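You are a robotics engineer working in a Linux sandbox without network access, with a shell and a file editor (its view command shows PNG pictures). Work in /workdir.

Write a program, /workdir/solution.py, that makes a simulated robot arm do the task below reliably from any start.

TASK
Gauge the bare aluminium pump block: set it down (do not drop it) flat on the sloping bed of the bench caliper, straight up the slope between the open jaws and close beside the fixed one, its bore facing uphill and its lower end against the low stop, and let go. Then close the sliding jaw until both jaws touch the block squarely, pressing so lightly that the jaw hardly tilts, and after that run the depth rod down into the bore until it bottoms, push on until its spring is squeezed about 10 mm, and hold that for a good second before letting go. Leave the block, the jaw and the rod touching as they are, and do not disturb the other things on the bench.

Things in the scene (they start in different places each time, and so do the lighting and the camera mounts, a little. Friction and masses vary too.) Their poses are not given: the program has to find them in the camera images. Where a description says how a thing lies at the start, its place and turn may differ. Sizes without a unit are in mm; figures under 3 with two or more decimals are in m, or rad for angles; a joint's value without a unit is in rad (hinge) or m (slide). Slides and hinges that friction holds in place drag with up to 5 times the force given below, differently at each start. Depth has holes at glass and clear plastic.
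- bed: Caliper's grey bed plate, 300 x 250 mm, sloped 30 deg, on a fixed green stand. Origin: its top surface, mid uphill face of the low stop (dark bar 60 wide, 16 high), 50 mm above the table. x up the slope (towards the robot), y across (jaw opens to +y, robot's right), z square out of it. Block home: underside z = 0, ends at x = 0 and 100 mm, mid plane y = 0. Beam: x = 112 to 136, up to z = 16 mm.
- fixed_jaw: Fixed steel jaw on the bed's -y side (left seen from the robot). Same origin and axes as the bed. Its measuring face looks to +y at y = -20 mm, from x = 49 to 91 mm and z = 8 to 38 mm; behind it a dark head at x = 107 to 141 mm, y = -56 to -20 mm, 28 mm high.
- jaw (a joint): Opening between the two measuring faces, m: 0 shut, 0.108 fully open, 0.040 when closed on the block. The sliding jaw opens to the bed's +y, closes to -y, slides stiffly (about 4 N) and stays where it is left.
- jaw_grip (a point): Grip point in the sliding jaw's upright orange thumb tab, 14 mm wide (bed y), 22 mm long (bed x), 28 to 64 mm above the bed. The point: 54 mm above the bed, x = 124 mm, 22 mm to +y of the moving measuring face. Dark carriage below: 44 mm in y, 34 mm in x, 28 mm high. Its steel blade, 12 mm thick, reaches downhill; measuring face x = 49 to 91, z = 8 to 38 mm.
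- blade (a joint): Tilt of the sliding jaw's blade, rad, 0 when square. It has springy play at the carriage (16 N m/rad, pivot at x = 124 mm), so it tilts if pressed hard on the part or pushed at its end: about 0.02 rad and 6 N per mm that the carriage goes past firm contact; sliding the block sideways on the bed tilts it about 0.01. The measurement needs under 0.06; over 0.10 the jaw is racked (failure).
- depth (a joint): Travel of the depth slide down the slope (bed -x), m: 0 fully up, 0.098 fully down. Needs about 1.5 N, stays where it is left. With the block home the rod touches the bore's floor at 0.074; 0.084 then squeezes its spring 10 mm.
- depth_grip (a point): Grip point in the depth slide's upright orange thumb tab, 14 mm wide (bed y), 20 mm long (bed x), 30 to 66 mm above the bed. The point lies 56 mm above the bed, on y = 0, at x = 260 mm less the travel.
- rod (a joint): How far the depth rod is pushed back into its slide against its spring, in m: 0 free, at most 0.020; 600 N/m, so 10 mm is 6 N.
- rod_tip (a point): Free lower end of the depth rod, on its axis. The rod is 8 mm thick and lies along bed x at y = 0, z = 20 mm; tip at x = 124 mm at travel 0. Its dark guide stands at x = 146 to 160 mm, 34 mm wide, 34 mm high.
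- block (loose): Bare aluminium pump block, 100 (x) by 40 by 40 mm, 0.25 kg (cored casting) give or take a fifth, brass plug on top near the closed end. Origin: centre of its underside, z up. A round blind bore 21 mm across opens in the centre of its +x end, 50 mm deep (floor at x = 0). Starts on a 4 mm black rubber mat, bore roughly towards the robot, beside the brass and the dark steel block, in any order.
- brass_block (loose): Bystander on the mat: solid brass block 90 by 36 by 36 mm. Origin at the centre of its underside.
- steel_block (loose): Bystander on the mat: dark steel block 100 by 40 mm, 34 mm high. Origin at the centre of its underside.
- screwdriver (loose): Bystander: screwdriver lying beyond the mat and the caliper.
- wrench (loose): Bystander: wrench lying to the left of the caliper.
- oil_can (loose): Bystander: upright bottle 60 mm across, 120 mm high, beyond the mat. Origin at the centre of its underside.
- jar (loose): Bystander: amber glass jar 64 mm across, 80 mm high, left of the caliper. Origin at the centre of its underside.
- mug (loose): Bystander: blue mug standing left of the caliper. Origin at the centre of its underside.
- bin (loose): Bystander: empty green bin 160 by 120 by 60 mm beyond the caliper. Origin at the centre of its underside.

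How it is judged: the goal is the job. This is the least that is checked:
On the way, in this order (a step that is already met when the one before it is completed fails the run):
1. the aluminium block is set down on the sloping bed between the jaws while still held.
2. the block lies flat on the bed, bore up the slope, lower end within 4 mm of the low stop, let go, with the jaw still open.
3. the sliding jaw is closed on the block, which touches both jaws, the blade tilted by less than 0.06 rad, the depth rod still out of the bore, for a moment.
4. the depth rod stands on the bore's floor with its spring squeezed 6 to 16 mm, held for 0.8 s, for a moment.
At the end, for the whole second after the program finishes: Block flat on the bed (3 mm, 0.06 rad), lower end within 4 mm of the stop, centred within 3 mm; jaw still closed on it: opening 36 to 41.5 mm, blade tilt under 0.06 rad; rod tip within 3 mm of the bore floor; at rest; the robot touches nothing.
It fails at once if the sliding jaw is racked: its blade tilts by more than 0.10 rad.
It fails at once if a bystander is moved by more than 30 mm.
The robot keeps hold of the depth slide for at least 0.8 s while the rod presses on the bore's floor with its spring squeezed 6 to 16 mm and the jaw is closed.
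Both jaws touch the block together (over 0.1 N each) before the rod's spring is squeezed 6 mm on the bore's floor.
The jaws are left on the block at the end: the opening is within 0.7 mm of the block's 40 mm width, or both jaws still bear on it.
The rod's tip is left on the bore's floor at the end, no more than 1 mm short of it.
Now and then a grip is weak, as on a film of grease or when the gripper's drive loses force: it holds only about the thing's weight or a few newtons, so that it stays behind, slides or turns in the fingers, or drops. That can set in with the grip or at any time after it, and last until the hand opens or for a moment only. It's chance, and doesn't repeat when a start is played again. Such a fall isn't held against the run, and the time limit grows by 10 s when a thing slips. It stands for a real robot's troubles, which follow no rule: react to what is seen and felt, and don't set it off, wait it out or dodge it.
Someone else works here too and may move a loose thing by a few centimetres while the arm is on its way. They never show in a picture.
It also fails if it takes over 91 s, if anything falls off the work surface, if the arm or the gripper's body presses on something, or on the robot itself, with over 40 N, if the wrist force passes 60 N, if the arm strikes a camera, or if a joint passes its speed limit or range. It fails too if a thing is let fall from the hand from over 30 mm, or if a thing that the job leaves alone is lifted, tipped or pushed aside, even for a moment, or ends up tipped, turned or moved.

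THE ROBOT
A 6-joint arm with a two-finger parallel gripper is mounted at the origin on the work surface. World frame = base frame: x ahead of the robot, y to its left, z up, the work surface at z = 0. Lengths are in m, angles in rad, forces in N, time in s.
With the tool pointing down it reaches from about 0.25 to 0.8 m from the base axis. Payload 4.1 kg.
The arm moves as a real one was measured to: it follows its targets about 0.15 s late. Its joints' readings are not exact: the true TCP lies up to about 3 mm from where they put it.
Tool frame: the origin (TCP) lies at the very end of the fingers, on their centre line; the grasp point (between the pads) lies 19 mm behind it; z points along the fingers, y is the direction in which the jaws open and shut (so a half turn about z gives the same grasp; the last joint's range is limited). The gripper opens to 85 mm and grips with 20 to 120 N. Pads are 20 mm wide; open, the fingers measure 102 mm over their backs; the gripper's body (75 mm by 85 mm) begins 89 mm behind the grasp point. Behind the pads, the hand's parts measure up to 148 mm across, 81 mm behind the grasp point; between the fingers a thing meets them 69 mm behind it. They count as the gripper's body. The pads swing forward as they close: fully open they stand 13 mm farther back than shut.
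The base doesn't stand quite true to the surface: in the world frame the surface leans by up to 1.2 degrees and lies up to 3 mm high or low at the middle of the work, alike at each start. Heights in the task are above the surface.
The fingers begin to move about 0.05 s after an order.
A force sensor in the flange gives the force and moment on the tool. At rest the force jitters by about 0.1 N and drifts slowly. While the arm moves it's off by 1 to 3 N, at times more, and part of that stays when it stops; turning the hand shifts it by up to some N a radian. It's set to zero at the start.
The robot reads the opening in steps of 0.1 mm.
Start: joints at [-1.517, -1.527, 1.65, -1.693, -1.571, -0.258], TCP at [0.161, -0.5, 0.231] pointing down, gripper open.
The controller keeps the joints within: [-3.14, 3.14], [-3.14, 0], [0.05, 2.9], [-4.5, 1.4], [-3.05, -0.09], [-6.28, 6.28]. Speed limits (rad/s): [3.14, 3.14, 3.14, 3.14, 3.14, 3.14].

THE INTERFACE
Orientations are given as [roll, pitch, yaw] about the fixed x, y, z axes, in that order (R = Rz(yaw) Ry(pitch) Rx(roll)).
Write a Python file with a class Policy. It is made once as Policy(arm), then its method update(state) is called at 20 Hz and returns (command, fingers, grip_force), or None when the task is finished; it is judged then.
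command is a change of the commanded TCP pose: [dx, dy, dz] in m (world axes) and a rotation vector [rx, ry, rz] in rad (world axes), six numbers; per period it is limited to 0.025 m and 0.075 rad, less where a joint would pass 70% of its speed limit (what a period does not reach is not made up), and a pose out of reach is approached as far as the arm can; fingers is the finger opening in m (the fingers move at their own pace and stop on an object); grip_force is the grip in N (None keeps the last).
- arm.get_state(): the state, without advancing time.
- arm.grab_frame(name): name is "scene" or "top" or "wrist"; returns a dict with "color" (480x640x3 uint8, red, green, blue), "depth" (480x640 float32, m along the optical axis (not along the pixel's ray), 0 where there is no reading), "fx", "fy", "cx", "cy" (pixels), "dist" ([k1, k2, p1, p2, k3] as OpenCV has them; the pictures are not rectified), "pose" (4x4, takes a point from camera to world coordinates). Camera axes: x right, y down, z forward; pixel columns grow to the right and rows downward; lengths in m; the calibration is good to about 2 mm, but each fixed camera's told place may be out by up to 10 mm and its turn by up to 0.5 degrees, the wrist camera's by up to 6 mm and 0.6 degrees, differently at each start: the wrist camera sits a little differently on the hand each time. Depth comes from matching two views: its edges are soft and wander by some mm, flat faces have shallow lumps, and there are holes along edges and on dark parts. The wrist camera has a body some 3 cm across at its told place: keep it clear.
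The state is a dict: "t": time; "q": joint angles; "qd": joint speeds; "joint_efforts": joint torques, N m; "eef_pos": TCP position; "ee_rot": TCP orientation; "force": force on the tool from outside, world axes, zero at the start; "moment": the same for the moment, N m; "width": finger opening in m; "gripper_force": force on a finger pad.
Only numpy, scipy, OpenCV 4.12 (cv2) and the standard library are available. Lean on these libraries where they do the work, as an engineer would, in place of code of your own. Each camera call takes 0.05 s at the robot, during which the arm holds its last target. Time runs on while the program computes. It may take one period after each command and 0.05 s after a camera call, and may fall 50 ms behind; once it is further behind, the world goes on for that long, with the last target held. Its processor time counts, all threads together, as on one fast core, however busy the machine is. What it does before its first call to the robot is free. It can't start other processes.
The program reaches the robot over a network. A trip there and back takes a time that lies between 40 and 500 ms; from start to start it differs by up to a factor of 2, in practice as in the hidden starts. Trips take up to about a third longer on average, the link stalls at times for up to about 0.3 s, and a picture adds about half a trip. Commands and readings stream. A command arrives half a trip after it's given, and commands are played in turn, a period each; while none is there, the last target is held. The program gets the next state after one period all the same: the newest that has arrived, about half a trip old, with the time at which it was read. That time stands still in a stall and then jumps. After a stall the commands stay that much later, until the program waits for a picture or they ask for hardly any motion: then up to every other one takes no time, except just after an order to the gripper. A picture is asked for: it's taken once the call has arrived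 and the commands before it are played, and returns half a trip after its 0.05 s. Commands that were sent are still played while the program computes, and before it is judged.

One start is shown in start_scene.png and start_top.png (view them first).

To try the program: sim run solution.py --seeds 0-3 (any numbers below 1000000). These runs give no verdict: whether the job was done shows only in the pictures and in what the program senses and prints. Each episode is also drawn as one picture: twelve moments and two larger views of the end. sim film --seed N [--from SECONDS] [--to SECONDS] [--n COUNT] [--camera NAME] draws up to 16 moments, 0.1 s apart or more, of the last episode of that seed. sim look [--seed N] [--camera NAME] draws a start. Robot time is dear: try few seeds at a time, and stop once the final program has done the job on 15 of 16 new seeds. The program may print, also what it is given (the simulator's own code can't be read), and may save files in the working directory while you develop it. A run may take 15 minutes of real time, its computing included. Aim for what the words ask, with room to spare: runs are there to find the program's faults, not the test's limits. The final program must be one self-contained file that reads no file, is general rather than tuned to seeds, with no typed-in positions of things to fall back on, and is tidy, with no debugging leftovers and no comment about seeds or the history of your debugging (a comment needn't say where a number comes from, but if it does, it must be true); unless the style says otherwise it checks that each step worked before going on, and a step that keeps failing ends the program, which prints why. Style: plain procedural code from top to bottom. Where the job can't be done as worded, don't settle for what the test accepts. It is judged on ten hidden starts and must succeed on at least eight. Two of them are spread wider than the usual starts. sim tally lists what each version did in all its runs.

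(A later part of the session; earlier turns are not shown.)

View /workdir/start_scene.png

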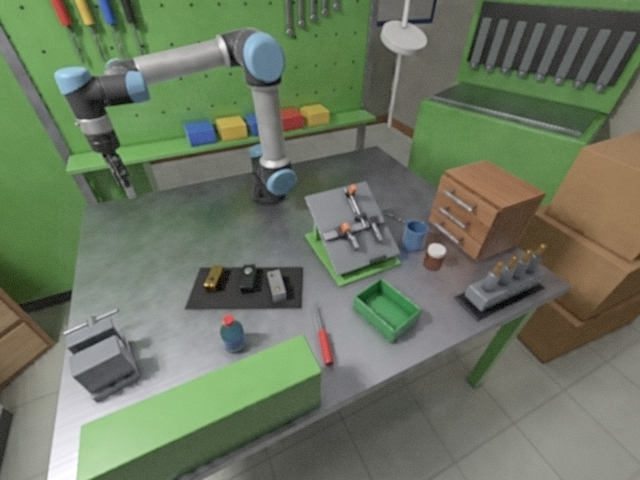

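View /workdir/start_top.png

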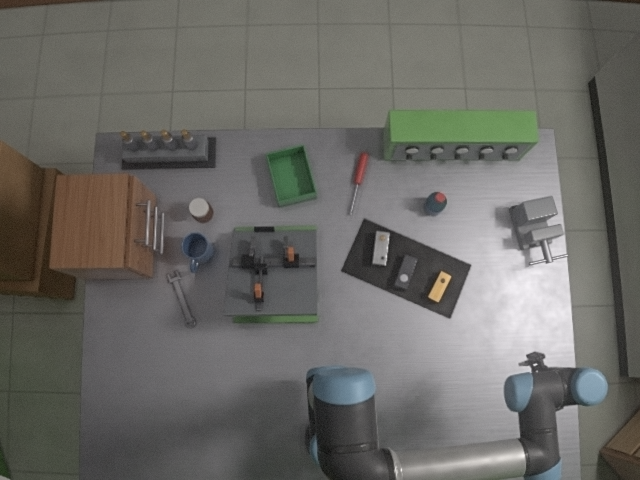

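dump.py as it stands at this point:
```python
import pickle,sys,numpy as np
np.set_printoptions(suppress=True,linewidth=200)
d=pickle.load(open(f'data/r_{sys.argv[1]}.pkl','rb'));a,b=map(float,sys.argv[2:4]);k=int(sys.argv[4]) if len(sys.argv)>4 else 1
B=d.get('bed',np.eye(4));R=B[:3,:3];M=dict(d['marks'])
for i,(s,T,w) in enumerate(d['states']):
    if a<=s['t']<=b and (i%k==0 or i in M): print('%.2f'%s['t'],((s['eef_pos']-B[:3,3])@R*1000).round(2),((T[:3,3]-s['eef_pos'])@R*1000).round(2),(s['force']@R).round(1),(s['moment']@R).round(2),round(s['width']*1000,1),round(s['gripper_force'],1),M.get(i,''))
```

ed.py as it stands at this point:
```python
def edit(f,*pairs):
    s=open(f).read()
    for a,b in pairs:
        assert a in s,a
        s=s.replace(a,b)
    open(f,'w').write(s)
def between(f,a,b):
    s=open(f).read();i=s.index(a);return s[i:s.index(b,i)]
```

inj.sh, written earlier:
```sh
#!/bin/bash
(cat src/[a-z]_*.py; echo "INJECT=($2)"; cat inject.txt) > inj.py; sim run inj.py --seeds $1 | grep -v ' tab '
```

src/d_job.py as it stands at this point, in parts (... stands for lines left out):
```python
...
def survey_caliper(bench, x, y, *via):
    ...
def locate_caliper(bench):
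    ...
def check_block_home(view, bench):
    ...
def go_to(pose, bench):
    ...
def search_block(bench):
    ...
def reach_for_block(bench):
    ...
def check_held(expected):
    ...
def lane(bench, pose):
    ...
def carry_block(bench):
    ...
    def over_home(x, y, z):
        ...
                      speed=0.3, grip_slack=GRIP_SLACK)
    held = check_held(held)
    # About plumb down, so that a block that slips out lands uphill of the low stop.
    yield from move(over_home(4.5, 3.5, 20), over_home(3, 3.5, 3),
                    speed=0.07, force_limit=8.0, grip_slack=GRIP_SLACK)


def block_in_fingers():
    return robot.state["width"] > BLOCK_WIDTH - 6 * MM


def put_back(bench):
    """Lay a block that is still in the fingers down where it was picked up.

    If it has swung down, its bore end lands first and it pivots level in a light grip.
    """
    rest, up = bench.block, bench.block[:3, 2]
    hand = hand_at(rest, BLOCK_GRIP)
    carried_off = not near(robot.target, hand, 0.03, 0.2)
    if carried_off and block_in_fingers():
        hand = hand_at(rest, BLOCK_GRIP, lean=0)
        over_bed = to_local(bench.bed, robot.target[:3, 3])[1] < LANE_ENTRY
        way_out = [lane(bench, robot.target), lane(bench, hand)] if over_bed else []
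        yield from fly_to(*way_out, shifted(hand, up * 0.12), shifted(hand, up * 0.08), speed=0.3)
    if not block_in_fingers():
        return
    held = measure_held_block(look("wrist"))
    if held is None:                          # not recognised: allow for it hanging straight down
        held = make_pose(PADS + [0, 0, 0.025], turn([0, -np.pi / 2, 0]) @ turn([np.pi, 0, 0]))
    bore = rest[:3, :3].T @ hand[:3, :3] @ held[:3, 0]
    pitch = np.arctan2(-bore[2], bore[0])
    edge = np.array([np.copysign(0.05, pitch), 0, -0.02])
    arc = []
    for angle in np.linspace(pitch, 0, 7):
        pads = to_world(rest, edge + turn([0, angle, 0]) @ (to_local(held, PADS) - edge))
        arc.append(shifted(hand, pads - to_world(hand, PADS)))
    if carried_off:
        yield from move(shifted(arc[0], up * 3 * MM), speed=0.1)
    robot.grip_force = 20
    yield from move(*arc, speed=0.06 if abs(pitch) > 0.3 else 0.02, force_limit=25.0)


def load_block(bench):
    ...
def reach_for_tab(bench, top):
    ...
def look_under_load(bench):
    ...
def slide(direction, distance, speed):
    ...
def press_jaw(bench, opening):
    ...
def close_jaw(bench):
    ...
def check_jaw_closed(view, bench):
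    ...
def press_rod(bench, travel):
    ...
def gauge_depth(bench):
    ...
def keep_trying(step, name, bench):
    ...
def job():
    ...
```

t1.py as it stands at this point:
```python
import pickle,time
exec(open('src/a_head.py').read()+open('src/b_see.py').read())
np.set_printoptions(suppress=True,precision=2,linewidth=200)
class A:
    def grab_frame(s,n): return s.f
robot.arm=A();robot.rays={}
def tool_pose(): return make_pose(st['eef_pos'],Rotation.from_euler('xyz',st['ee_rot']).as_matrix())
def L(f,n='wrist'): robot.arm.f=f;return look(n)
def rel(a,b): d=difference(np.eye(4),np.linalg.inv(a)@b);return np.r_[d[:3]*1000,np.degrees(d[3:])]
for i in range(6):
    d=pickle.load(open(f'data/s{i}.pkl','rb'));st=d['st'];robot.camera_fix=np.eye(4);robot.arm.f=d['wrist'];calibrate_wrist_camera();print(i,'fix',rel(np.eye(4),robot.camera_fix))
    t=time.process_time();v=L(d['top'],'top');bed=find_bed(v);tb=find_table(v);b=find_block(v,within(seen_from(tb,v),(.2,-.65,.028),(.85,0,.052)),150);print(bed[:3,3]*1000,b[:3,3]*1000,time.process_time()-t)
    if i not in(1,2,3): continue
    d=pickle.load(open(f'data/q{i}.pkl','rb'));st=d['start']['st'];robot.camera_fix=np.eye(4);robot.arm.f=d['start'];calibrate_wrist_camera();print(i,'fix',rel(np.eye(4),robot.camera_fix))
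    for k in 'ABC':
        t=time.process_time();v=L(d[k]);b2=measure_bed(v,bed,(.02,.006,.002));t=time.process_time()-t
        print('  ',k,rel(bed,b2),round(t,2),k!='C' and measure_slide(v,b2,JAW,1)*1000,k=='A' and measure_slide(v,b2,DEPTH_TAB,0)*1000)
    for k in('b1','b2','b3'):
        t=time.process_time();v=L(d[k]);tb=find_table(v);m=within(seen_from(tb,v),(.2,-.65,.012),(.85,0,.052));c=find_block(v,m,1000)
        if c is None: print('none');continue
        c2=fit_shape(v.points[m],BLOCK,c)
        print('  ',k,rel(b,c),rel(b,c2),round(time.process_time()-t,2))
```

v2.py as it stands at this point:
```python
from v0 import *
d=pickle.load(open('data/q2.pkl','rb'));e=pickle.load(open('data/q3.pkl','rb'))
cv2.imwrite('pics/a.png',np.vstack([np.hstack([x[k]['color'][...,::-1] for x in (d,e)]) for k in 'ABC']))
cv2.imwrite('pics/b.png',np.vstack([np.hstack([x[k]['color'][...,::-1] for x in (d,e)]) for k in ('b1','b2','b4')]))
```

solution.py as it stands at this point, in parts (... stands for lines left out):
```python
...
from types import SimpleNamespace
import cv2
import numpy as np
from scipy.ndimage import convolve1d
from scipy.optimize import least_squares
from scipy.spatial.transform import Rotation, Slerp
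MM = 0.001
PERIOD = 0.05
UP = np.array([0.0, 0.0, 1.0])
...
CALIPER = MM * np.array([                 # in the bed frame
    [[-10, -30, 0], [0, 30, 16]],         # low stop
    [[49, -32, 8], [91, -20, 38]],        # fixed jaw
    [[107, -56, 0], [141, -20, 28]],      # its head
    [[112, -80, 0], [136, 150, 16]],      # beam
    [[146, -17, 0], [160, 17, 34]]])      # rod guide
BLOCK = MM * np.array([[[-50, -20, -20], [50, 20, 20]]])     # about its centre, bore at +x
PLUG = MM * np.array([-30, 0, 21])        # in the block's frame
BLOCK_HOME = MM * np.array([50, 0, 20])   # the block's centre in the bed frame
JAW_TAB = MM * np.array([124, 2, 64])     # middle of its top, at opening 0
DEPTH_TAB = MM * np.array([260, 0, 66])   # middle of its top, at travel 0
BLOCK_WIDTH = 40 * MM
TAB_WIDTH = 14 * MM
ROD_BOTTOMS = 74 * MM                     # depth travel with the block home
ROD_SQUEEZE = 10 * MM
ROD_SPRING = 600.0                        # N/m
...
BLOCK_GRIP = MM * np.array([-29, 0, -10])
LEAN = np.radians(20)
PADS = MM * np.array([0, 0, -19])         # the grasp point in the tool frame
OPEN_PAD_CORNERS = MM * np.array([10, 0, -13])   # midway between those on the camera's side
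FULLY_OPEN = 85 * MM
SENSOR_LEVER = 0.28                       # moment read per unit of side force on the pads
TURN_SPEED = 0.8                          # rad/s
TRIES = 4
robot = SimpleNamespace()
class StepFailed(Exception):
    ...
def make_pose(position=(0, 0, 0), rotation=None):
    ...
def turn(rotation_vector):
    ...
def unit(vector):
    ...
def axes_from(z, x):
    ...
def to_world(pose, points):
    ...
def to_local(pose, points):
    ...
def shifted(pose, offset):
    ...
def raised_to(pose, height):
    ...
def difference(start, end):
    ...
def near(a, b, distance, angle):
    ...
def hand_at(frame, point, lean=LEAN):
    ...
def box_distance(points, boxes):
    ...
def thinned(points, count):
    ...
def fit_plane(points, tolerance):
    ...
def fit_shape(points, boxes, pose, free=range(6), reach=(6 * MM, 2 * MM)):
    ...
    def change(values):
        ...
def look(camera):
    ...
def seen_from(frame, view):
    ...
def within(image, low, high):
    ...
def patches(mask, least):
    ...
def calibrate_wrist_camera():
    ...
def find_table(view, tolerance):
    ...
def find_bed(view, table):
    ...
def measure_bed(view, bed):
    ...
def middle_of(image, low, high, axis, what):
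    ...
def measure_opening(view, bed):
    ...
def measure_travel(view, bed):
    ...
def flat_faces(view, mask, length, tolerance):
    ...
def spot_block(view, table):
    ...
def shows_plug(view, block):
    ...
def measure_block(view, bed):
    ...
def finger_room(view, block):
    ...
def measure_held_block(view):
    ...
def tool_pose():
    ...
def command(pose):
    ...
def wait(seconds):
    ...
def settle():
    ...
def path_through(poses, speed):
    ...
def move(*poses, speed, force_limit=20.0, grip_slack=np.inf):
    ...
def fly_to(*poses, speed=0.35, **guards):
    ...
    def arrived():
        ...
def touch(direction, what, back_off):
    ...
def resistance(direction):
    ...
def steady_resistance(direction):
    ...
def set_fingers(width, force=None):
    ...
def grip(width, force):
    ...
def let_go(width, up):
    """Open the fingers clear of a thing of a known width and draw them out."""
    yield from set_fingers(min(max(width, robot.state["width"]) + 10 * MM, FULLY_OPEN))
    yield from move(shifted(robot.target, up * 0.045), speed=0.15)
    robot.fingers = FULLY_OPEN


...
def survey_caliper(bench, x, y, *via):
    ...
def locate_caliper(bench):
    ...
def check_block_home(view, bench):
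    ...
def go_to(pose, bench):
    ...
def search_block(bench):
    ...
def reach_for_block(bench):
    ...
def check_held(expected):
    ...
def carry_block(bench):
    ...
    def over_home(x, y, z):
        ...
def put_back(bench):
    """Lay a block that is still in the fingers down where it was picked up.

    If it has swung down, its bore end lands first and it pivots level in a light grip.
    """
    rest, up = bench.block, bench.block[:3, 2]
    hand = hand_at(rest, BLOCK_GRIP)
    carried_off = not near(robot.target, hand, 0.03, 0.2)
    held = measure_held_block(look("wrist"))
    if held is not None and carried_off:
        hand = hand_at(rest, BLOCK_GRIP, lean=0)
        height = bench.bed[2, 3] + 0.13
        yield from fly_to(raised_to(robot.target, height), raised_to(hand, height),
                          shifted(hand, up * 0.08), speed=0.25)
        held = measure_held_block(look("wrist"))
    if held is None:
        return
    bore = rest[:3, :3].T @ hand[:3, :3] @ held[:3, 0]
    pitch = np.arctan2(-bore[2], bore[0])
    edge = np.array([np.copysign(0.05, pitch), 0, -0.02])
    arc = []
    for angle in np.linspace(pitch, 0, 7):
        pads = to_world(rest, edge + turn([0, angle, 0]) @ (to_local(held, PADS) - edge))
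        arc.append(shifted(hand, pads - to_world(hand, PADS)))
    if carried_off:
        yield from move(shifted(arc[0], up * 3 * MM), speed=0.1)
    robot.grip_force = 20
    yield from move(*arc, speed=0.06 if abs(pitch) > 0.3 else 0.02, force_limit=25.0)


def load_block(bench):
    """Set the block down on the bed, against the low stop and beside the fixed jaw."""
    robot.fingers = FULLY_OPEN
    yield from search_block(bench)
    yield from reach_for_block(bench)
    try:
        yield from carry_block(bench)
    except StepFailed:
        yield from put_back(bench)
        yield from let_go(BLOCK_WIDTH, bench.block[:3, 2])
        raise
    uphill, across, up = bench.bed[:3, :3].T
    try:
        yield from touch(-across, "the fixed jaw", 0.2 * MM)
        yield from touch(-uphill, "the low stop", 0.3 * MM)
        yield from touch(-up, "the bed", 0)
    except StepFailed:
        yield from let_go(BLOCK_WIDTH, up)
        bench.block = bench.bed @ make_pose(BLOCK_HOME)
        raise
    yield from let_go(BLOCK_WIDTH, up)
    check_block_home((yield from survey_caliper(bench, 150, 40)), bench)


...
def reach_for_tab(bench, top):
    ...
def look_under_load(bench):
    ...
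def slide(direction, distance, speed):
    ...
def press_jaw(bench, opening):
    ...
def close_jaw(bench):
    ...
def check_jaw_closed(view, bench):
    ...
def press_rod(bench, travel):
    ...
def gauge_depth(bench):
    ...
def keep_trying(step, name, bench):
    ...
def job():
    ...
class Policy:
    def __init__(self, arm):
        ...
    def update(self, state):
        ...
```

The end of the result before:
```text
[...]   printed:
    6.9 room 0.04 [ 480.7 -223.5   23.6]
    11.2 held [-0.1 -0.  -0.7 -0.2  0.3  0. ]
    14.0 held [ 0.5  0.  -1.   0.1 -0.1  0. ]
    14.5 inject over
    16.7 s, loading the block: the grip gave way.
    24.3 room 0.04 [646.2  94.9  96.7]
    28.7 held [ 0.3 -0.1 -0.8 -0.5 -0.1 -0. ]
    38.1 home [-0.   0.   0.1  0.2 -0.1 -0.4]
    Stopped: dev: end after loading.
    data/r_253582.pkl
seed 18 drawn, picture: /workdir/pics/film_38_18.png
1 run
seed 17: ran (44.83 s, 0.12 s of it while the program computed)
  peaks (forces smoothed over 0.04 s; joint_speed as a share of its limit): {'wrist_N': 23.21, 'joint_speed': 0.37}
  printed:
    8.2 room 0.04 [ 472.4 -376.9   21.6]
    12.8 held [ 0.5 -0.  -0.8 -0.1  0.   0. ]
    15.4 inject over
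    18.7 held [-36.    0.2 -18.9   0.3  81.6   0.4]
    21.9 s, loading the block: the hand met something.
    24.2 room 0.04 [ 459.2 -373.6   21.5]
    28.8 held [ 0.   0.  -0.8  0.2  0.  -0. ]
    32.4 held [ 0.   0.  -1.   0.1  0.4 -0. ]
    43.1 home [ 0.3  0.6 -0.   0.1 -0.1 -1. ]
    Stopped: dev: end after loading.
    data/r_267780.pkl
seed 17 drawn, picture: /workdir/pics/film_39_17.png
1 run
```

```bash
cd /workdir; python3 dump.py 267780 14.8 16.2 3 | cut -c1-140; python3 dump.py 267780 19.8 23.2 2 | cut -c1-140; sim tally | tail -6; sim film --seed 17 --from 20.2 --to 23.2 --n 12 --camera wrist
```

View /workdir/pics/part_4_17.png

```text
14.98 [ 30.94 219.05  95.24] [-10.53 -92.57   9.85] [-0.8  0.6 -1.8] [-0.45  0.8   0.12] 36.4 88.9 
15.13 [ 23.68 191.41 101.17] [  -3.14 -109.93    3.94] [-0.5  3.3 -2.1] [ 0.12  0.63 -0.08] 36.4 88.9 
15.28 [ 20.6  153.93 104.12] [ -0.11 -57.45   0.99] [ 0.5  2.3 -2.9] [-0.04  0.57 -0.05] 39.8 4.0 
15.44 [ 20.09 104.7  104.88] [ 0.29 36.77  0.19] [ 0.7  2.1 -1.9] [-0.09  0.46 -0.02] 39.8 3.5 
15.47 [ 20.1   94.91 104.93] [ 0.41 61.49 -0.02] [ 0.2 -0.9 -1.6] [-0.45  0.51  0.1 ] 39.8 3.5 inject over
15.58 [ 20.36  85.24 104.81] [  2.19 100.33  -1.77] [-0.6 -3.3 -2.7] [-0.74  0.72  0.24] 39.8 3.7 
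15.74 [ 20.12 119.73 104.86] [ 8.81 93.31 -7.47] [ 0.1 -0.3 -1.9] [-0.12  0.5  -0.01] 36.5 83.2 
15.89 [ 20.88 163.05 104.01] [ 8.05 49.99 -6.62] [-1.   0.6 -2.7] [-0.04  0.6  -0.06] 36.5 83.2 
16.03 [ 25.81 200.    99.4 ] [ 3.12 13.04 -2.02] [ 0.9  4.7 -3.9] [ 0.44  0.34 -0.22] 36.5 83.3 
16.18 [ 28.51 211.4   97.47] [ 0.41  1.64 -0.08] [ 0.7  1.5 -2.9] [ 0.04  0.41 -0.08] 36.5 83.4 
19.85 [206.77 518.79 -92.13] [ 17.44  -4.47 -18.15] [-1.2  1.6 -3.3] [-0.06  0.02  0.03] 36.5 83.4 
19.94 [212.94 517.18 -98.65] [ 11.27  -2.85 -11.63] [-0.2  1.4 -4. ] [-0.04  0.   -0.  ] 36.5 83.4 
20.04 [ 218.98  515.58 -105.05] [ 5.23 -1.25 -5.23] [ 0.2  0.9 -3.6] [-0.07 -0.09  0.  ] 36.5 83.4 
20.14 [ 222.52  514.62 -108.78] [ 1.69 -0.29 -1.5 ] [-0.3  1.2 -3.5] [-0.06 -0.07  0.01] 36.5 83.4 
20.23 [ 223.69  514.34 -109.97] [ 0.52 -0.01 -0.31] [-0.3  1.1 -3.1] [-0.06 -0.    0.01] 36.5 83.4 
20.35 [ 224.1   514.19 -110.46] [-0.61  0.18 -0.59] [-0.4  1.4 -2.8] [-0.05  0.    0.01] 36.5 83.4 
20.44 [ 224.17  514.18 -110.53] [-4.28  0.73 -0.9 ] [-0.4  1.3 -2.9] [-0.04  0.01  0.01] 36.5 83.4 
20.53 [ 224.12  514.18 -110.61] [-9.56  1.78  1.14] [-0.3  1.4 -2.6] [-0.04  0.01  0.01] 36.5 83.4 
20.64 [ 223.08  514.28 -111.2 ] [-14.04   2.75   3.78] [ 0.3  1.1 -2.8] [-0.05 -0.04  0.  ] 36.5 83.4 
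20.75 [ 219.66  514.85 -111.15] [-16.33   3.24   5.19] [ 2.7  0.6 -1.3] [-0.22 -0.61  0.1 ] 36.5 83.4 
20.85 [ 215.51  516.01 -109.64] [-17.96   3.12   4.88] [17.7 -1.8  6.1] [-1.11 -3.62  0.6 ] 36.5 84.1 
20.94 [ 210.95  517.2  -107.71] [-19.24   2.94   3.65] [18.6 -2.4  8.3] [-1.2  -3.94  0.66] 36.5 83.8 
21.03 [ 205.77  518.3  -105.98] [-19.98   2.81   2.15] [18.7 -2.  11.5] [-1.21 -3.6   0.63] 36.5 83.3 
21.14 [ 199.46  519.53 -104.3 ] [-19.57   2.52   0.41] [18.2 -0.4 13.1] [-1.1  -3.15  0.58] 36.5 82.5 
21.25 [ 193.02  520.75 -103.13] [16.02 -3.71 -4.29] [17.6 -2.  15.8] [-1.13 -2.64  0.57] 36.5 82.3 
21.35 [ 187.01  521.79 -102.46] [22.03 -4.76 -4.96] [16.3 -1.2 17.6] [-1.04 -2.01  0.52] 36.5 81.8 
21.45 [ 189.5   521.29 -102.72] [19.54 -4.26 -4.7 ] [-8.7  4.4  6.2] [ 0.69  2.87 -0.4 ] 36.5 80.0 
21.54 [ 201.41  518.32 -106.3 ] [ 7.63 -1.29 -1.12] [ 1.1  1.1 -3.2] [-0.12 -0.21  0.04] 36.5 79.8 
21.65 [ 207.13  517.36 -107.2 ] [ 1.9  -0.32 -0.22] [ 0.   0.8 -2.9] [-0.05 -0.03  0.02] 36.5 79.8 
21.74 [ 208.48  517.06 -107.51] [ 0.56 -0.02  0.09] [-0.1  1.2 -3.3] [-0.05  0.02  0.01] 36.5 79.9 
21.85 [ 208.89  516.93 -107.64] [0.19 0.11 0.31] [-0.3  1.1 -3.1] [-0.06  0.05  0.  ] 36.5 79.9 
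21.94 [ 208.98  516.9  -107.68] [0.86 0.15 1.86] [-0.2  1.2 -3. ] [-0.05  0.04  0.02] 36.5 79.9 
22.05 [ 209.    516.86 -107.7 ] [3.31 0.25 6.78] [ 0.3  0.4 -2.1] [-0.27  0.05  0.14] 40.1 2.5 
22.15 [ 209.17  517.04 -107.1 ] [ 7.32  0.18 14.46] [ 0.7  1.  -0.4] [-0.06  0.06 -0.  ] 54.9 0.0 
22.25 [ 210.02  517.03 -105.23] [11.35  0.3  22.27] [ 0.6  0.8 -0.4] [-0.04  0.06 -0.01] 70.0 0.0 
22.35 [ 212.32  517.09 -100.49] [13.59  0.36 26.53] [ 0.8  1.5 -0.6] [-0.07  0.    0.02] 84.2 0.0 
22.44 [215.74 517.21 -93.69] [13.32  0.31 25.99] [ 0.6  1.7 -1.2] [-0.07 -0.12  0.03] 85.0 0.0 
22.54 [220.26 517.4  -84.82] [10.12  0.17 19.74] [ 1.2  2.3 -0.4] [-0.11 -0.26  0.06] 85.0 0.0 
22.64 [224.68 517.53 -76.29] [ 5.91  0.03 11.61] [ 0.4  0.6 -1.2] [-0.13 -0.41  0.08] 85.0 0.0 
22.72 [227.34 517.59 -71.24] [ 3.26 -0.03  6.56] [ 1.1  1.3 -1.1] [-0.15 -0.48  0.09] 85.0 0.0 
22.84 [229.82 517.62 -66.51] [ 0.77 -0.05  1.84] [ 1.3  0.7 -1.4] [-0.15 -0.51  0.08] 85.0 0.0 
22.95 [230.46 517.64 -65.13] [ 0.13 -0.08  0.45] [ 0.6  1.6 -1.6] [-0.16 -0.52  0.11] 85.0 0.0 
23.04 [230.57 517.6  -64.82] [-0.23 -0.02 -0.09] [ 0.5  1.4 -1.3] [-0.15 -0.52  0.11] 85.0 0.0 
version 16, inj.py: 1 runs, on seeds 18; peak wrist force 8 N, highest fall 48 mm, largest shift of a thing to be left alone 1 mm
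version 17, inj.py: 1 runs, on seeds 18; peak wrist force 61 N, highest fall 49 mm, largest shift of a thing to be left alone 0 mm
version 18, inj.py: 1 runs, on seeds 17; peak wrist force 60 N, highest fall 0 mm, largest shift of a thing to be left alone 0 mm
version 19, inj.py: 1 runs, on seeds 18; peak wrist force 8 N, highest fall 54 mm, largest shift of a thing to be left alone 0 mm
version 20, inj.py: 1 runs, on seeds 17; peak wrist force 23 N, highest fall 13 mm, largest shift of a thing to be left alone 0 mm
The program as it stands hasn't run.
picture: /workdir/pics/part_4_17.png
```

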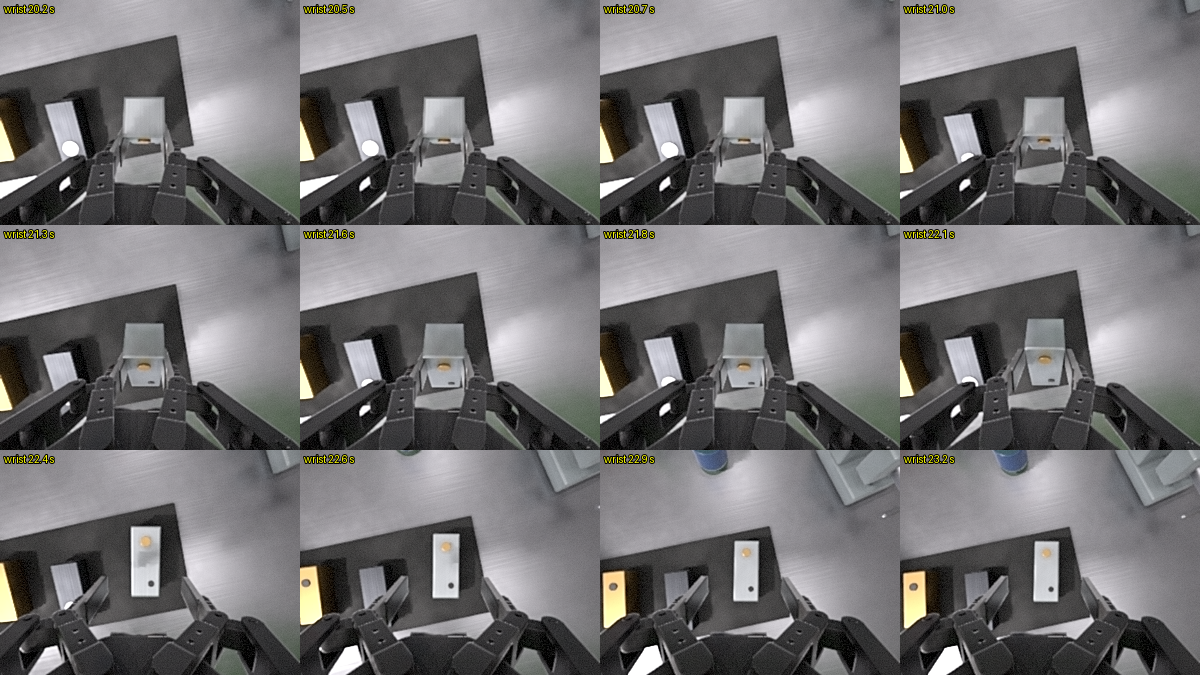

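```bash
cd /workdir; python3 - <<'E'
from ed import *
f='src/d_job.py'
edit(f,('''    robot.grip_force = 20
    yield from move(*arc, speed=0.06 if abs(pitch) > 0.3 else 0.02, force_limit=25.0)''',
'''    robot.fingers = BLOCK_WIDTH - 0.6 * MM    # ordering less force would not ease the grip
    yield from move(*arc, speed=0.06 if abs(pitch) > 0.3 else 0.02, force_limit=35.0)'''),
('''        over_bed = to_local(bench.bed, robot.target[:3, 3])[1] < LANE_ENTRY
''',''),('if over_bed else','if over_bed(bench) else'),
('''    if not block_in_fingers():
        return
''','''    if not block_in_fingers():                # it has fallen: the search starts below the hand
        bench.block = (bench.bed @ make_pose(BLOCK_HOME) if over_bed(bench)
                       else shifted(rest, difference(hand, robot.target)[:3] * [1, 1, 0]))
        return
'''),
('def block_in_fingers','''def over_bed(bench):
    return to_local(bench.bed, robot.target[:3, 3])[1] < LANE_ENTRY


def block_in_fingers'''),
(between(f,'''    robot.fingers = FULLY_OPEN
    yield from search_block''','    uphill, across'),'''    if robot.fingers < BLOCK_WIDTH:           # the last try failed with the fingers closed
        yield from put_back(bench)
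        yield from let_go(BLOCK_WIDTH, bench.block[:3, 2])
    robot.fingers = FULLY_OPEN
    yield from search_block(bench)
    yield from reach_for_block(bench)
    yield from carry_block(bench)
'''))
E
./inj.sh 17 "(80,2.2,0.6,0.03982),"; cat src/[a-e]_*.py > solution.py; awk 'length>100' solution.py; sim tally | tail -2
```

```text
seed 17: ran (46.78 s, 0.08 s of it while the program computed)
  peaks (forces smoothed over 0.04 s; joint_speed as a share of its limit): {'wrist_N': 9.0, 'joint_speed': 0.37}
  printed:
    8.2 room 0.04 [ 472.4 -376.9   21.6]
    12.8 held [ 0.5 -0.  -0.8 -0.1  0.   0. ]
    15.4 inject over
    16.5 s, loading the block: the grip gave way.
    18.7 held [-36.    0.2 -18.9   0.3  81.6   0.4]
    26.3 room 0.04 [ 479.2 -378.8   21.7]
    30.8 held [ 0.4 -0.1 -0.7 -0.5 -0.1 -0. ]
    34.2 held [-0.1  0.1 -1.   0.4  0.1 -0. ]
    45.1 home [ 0.4  0.9  0.   0.2 -0.  -0.8]
    Stopped: dev: end after loading.
    data/r_267780.pkl
seed 17 drawn, picture: /workdir/pics/film_40_17.png
1 run
    shift = min(shifts, key=lambda s: np.abs(box_distance(sample - s, CALIPER)).clip(0, 0.003).sum())
    rotations = Slerp(times, Rotation.from_matrix(poses[:, :3, :3]))(samples[:, 3].clip(0, times[-1]))
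version 21, inj.py: 1 runs, on seeds 17; peak wrist force 9 N, highest fall 0 mm, largest shift of a thing to be left alone 0 mm
The program as it stands hasn't run.
```

```bash
cd /workdir; python3 - <<'E'
from ed import *
edit('src/b_see.py',('''    shift = min(shifts, key=lambda s: np.abs(box_distance(sample - s, CALIPER)).clip(0, 0.003).sum())
    return bed @ fit_shape(parts, CALIPER, make_pose(shift), (0''','''    misfits = [np.abs(box_distance(sample - s, CALIPER)).clip(0, 3 * MM).sum() for s in shifts]
    guess = make_pose(shifts[np.argmin(misfits)])
    return bed @ fit_shape(parts, CALIPER, guess, (0'''))
edit('src/c_move.py',('''    rotations = Slerp(times, Rotation.from_matrix(poses[:, :3, :3]))(samples[:, 3].clip(0, times[-1]))
    return list(map(make_pose, samples[:, :3], rotations.as_matrix()))''','''    rotation_at = Slerp(times, Rotation.from_matrix(poses[:, :3, :3]))
    rotations = rotation_at(samples[:, 3].clip(0, times[-1])).as_matrix()
    return list(map(make_pose, samples[:, :3], rotations))'''))
E
cat src/[a-e]_*.py > solution.py; sim run solution.py --seeds 100-105 | grep -v drawn
```

```text
seed 100: ran (53.78 s, 0.1 s of it while the program computed)
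  peaks (forces smoothed over 0.04 s; joint_speed as a share of its limit): {'wrist_N': 21.43, 'joint_speed': 0.33}
  printed:
    The jaw bears on the block with 5.9 N.
    The rod's spring was held squeezed 9.6 mm by sight and 9.1 mm by feel.
    Done: the block is home, the jaw at 39.7 mm, the rod on the bore's floor.
seed 101: ran (52.21 s, 0.06 s of it while the program computed)
  peaks (forces smoothed over 0.04 s; joint_speed as a share of its limit): {'wrist_N': 15.97, 'joint_speed': 0.29}
  printed:
    The jaw bears on the block with 5.5 N.
    The rod's spring was held squeezed 9.4 mm by sight and 9.4 mm by feel.
    Done: the block is home, the jaw at 39.5 mm, the rod on the bore's floor.
seed 102: ran (54.4 s, 0.05 s of it while the program computed)
  peaks (forces smoothed over 0.04 s; joint_speed as a share of its limit): {'wrist_N': 20.69, 'joint_speed': 0.27}
  printed:
    The jaw bears on the block with 6.2 N.
    The rod's spring was held squeezed 9.8 mm by sight and 9.2 mm by feel.
    Done: the block is home, the jaw at 39.4 mm, the rod on the bore's floor.
seed 103: ran (54.71 s, 0.1 s of it while the program computed)
  peaks (forces smoothed over 0.04 s; joint_speed as a share of its limit): {'wrist_N': 18.13, 'joint_speed': 0.39}
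  printed:
    The jaw bears on the block with 5.5 N.
    The rod's spring was held squeezed 9.4 mm by sight and 9.3 mm by feel.
    Done: the block is home, the jaw at 38.8 mm, the rod on the bore's floor.
seed 104: ran (52.64 s, 0.1 s of it while the program computed)
  peaks (forces smoothed over 0.04 s; joint_speed as a share of its limit): {'wrist_N': 16.37, 'joint_speed': 0.42}
  printed:
    The jaw bears on the block with 6.0 N.
    The rod's spring was held squeezed 9.6 mm by sight and 9.6 mm by feel.
    Done: the block is home, the jaw at 39.7 mm, the rod on the bore's floor.
seed 105: ran (53.41 s, 0.06 s of it while the program computed)
  peaks (forces smoothed over 0.04 s; joint_speed as a share of its limit): {'wrist_N': 19.96, 'joint_speed': 0.44}
  printed:
    The jaw bears on the block with 6.0 N.
    The rod's spring was held squeezed 9.6 mm by sight and 9.2 mm by feel.
    Done: the block is home, the jaw at 39.3 mm, the rod on the bore's floor.
6 run
```

```bash
cd /workdir; sim run solution.py --seeds 106-110 | grep -v drawn; sim tally | tail -2
```

```text
seed 106: ran (51.19 s, 0.11 s of it while the program computed)
  peaks (forces smoothed over 0.04 s; joint_speed as a share of its limit): {'wrist_N': 12.68, 'joint_speed': 0.41}
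  printed:
    The jaw bears on the block with 5.3 N.
    The rod's spring was held squeezed 10.0 mm by sight and 9.9 mm by feel.
    Done: the block is home, the jaw at 39.7 mm, the rod on the bore's floor.
seed 107: ran (53.93 s, 0.07 s of it while the program computed)
  peaks (forces smoothed over 0.04 s; joint_speed as a share of its limit): {'wrist_N': 18.23, 'joint_speed': 0.38}
  printed:
    The jaw bears on the block with 5.9 N.
    The rod's spring was held squeezed 9.5 mm by sight and 9.9 mm by feel.
    Done: the block is home, the jaw at 40.0 mm, the rod on the bore's floor.
seed 108: ran (53.4 s, 0.1 s of it while the program computed)
  peaks (forces smoothed over 0.04 s; joint_speed as a share of its limit): {'wrist_N': 20.68, 'joint_speed': 0.29}
  printed:
    The jaw bears on the block with 5.6 N.
    The rod's spring was held squeezed 9.3 mm by sight and 9.2 mm by feel.
    Done: the block is home, the jaw at 39.1 mm, the rod on the bore's floor.
seed 109: ran (63.56 s, 0.11 s of it while the program computed)
  peaks (forces smoothed over 0.04 s; joint_speed as a share of its limit): {'wrist_N': 20.42, 'joint_speed': 0.25}
  printed:
    12.7 s, loading the block: the block slipped in the fingers.
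    The jaw bears on the block with 5.9 N.
    The rod's spring was held squeezed 9.3 mm by sight and 9.4 mm by feel.
    Done: the block is home, the jaw at 39.8 mm, the rod on the bore's floor.
seed 110: ran (52.18 s, 0.1 s of it while the program computed)
  peaks (forces smoothed over 0.04 s; joint_speed as a share of its limit): {'wrist_N': 18.31, 'joint_speed': 0.38}
  printed:
    The jaw bears on the block with 5.2 N.
    The rod's spring was held squeezed 9.7 mm by sight and 9.9 mm by feel.
    Done: the block is home, the jaw at 39.8 mm, the rod on the bore's floor.
5 run
version 21, inj.py: 1 runs, on seeds 17; peak wrist force 9 N, highest fall 0 mm, largest shift of a thing to be left alone 0 mm
version 22, solution.py as it stands: 11 runs, on seeds 100-110; peak wrist force 21 N, highest fall 0 mm, largest shift of a thing to be left alone 0 mm
```

```bash
cd /workdir; sim run solution.py --seeds 111-115 | grep -v drawn; sim tally | tail -1; python3 - <<'E'
import cv2,glob,numpy as np
I=[]
for s in range(100,116):
    im=cv2.imread(glob.glob(f'pics/film_*_{s}.png')[0])[695:1005,150:470].copy();I.append(cv2.putText(cv2.resize(im,None,fx=1.25,fy=1.25),str(s),(5,25),0,.8,(0,255,255),2))
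cv2.imwrite('pics/a.png',np.vstack([np.hstack(I[i:i+4]) for i in range(0,16,4)]))
E
```

View /workdir/pics/a.png

```text
seed 111: ran (52.53 s, 0.11 s of it while the program computed)
  peaks (forces smoothed over 0.04 s; joint_speed as a share of its limit): {'wrist_N': 17.61, 'joint_speed': 0.47}
  printed:
    The jaw bears on the block with 5.5 N.
    The rod's spring was held squeezed 9.3 mm by sight and 9.7 mm by feel.
    Done: the block is home, the jaw at 39.8 mm, the rod on the bore's floor.
seed 112: ran (54.42 s)
  peaks (forces smoothed over 0.04 s; joint_speed as a share of its limit): {'wrist_N': 12.21, 'joint_speed': 0.38}
  printed:
    The jaw bears on the block with 5.6 N.
    The rod's spring was held squeezed 9.7 mm by sight and 9.6 mm by feel.
    Done: the block is home, the jaw at 39.2 mm, the rod on the bore's floor.
seed 113: ran (53.18 s, 0.05 s of it while the program computed)
  peaks (forces smoothed over 0.04 s; joint_speed as a share of its limit): {'wrist_N': 19.66, 'joint_speed': 0.41}
  printed:
    The jaw bears on the block with 5.4 N.
    The rod's spring was held squeezed 9.3 mm by sight and 9.6 mm by feel.
    Done: the block is home, the jaw at 39.0 mm, the rod on the bore's floor.
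seed 114: ran (51.23 s, 0.1 s of it while the program computed)
  peaks (forces smoothed over 0.04 s; joint_speed as a share of its limit): {'wrist_N': 17.16, 'joint_speed': 0.55}
  printed:
    The jaw bears on the block with 5.5 N.
    The rod's spring was held squeezed 9.7 mm by sight and 10.1 mm by feel.
    Done: the block is home, the jaw at 40.2 mm, the rod on the bore's floor.
seed 115: ran (51.47 s, 0.06 s of it while the program computed)
  peaks (forces smoothed over 0.04 s; joint_speed as a share of its limit): {'wrist_N': 17.5, 'joint_speed': 0.57}
  printed:
    The jaw bears on the block with 5.4 N.
    The rod's spring was held squeezed 9.3 mm by sight and 9.9 mm by feel.
    Done: the block is home, the jaw at 39.3 mm, the rod on the bore's floor.
5 run
version 22, solution.py as it stands: 16 runs, on seeds 100-115; peak wrist force 21 N, highest fall 0 mm, largest shift of a thing to be left alone 0 mm
```

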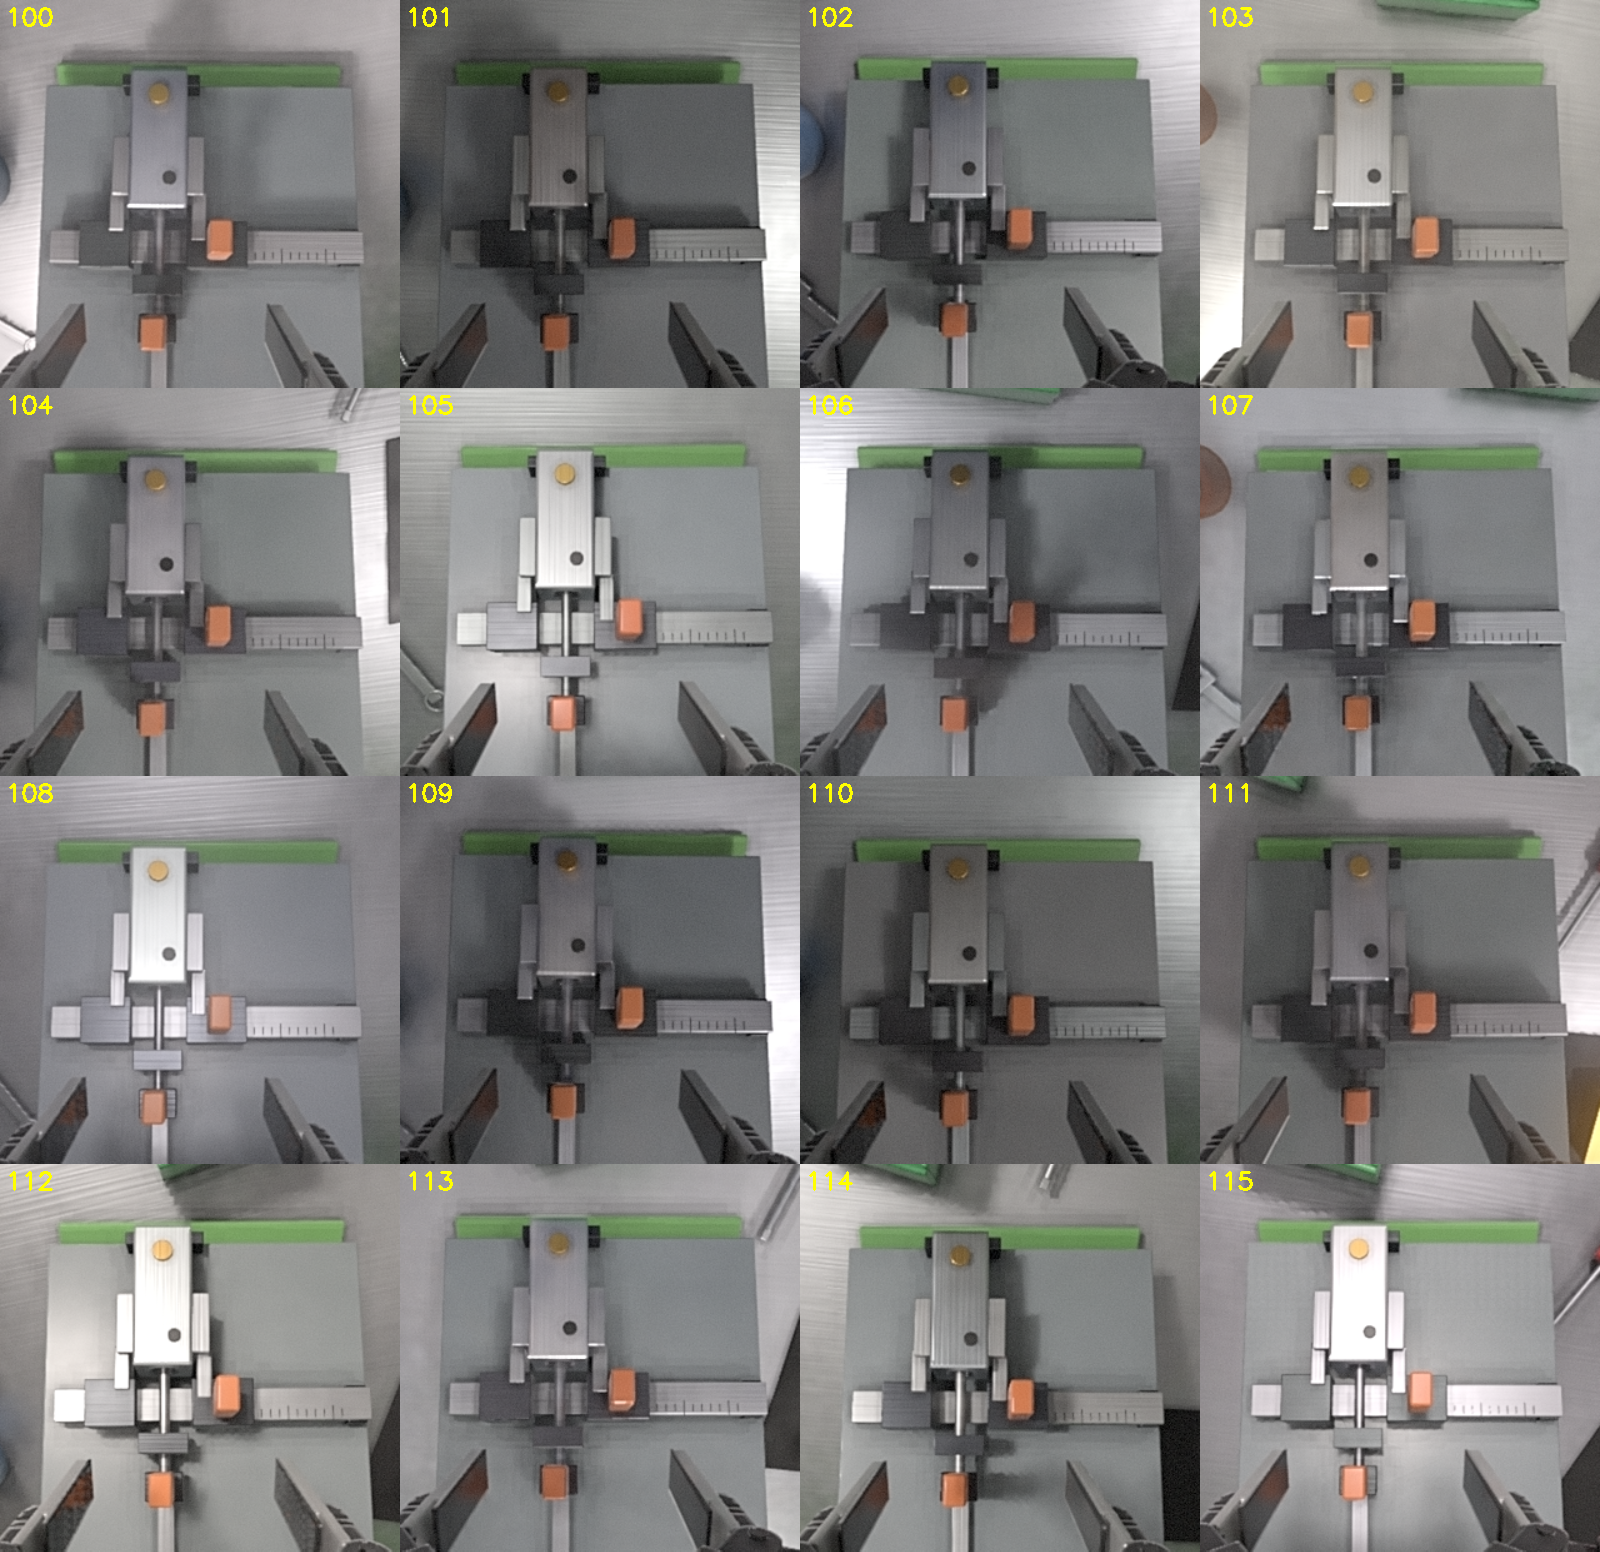

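```bash
cd /workdir; grep -n -i "seed\|pickle\|open(\|mark(\|debug\|INJECT" solution.py; python3 - <<'E'
import ast,re
s=open('solution.py').read();t=ast.parse(s)
names=[n.name for n in t.body if isinstance(n,ast.FunctionDef)]+[n.targets[0].id for n in t.body if isinstance(n,ast.Assign)]
print('unused:',[n for n in names if len(re.findall(r'\b'+n+r'\b',s))<2], 'lines',s.count('\n'))
E
mkdir -p scratch; for f in *.py inj.sh inject.txt src data; do [ $f != solution.py ] && mv $f scratch/; done; rm -rf __pycache__; ls; sim tally | tail -17
```

```text
unused: [] lines 851
pics
scratch
solution.py
start_scene.png
start_top.png
versions 1-10: 29 runs
version 11, inj.py: 1 runs, on seeds 19; peak wrist force 32 N, highest fall 0 mm, largest shift of a thing to be left alone 0 mm
version 12, inj.py: 1 runs, on seeds 20; peak wrist force 12 N, highest fall 0 mm, largest shift of a thing to be left alone 0 mm
version 13, inj.py: 1 runs, on seeds 21; peak wrist force 7 N, highest fall 0 mm, largest shift of a thing to be left alone 0 mm
version 14, inj.py: 1 runs, on seeds 17; peak wrist force 9 N, highest fall 0 mm, largest shift of a thing to be left alone 0 mm
version 15, inj.py: 1 runs, on seeds 22; peak wrist force 16 N, highest fall 0 mm, largest shift of a thing to be left alone 0 mm
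version 16, inj.py: 1 runs, on seeds 18; peak wrist force 8 N, highest fall 48 mm, largest shift of a thing to be left alone 1 mm
version 17, inj.py: 1 runs, on seeds 18; peak wrist force 61 N, highest fall 49 mm, largest shift of a thing to be left alone 0 mm
version 18, inj.py: 1 runs, on seeds 17; peak wrist force 60 N, highest fall 0 mm, largest shift of a thing to be left alone 0 mm
version 19, inj.py: 1 runs, on seeds 18; peak wrist force 8 N, highest fall 54 mm, largest shift of a thing to be left alone 0 mm
version 20, inj.py: 1 runs, on seeds 17; peak wrist force 23 N, highest fall 13 mm, largest shift of a thing to be left alone 0 mm
version 21, inj.py: 1 runs, on seeds 17; peak wrist force 9 N, highest fall 0 mm, largest shift of a thing to be left alone 0 mm
version 22, solution.py as it stands: 16 runs, on seeds 100-115; peak wrist force 21 N, highest fall 0 mm, largest shift of a thing to be left alone 0 mm
```

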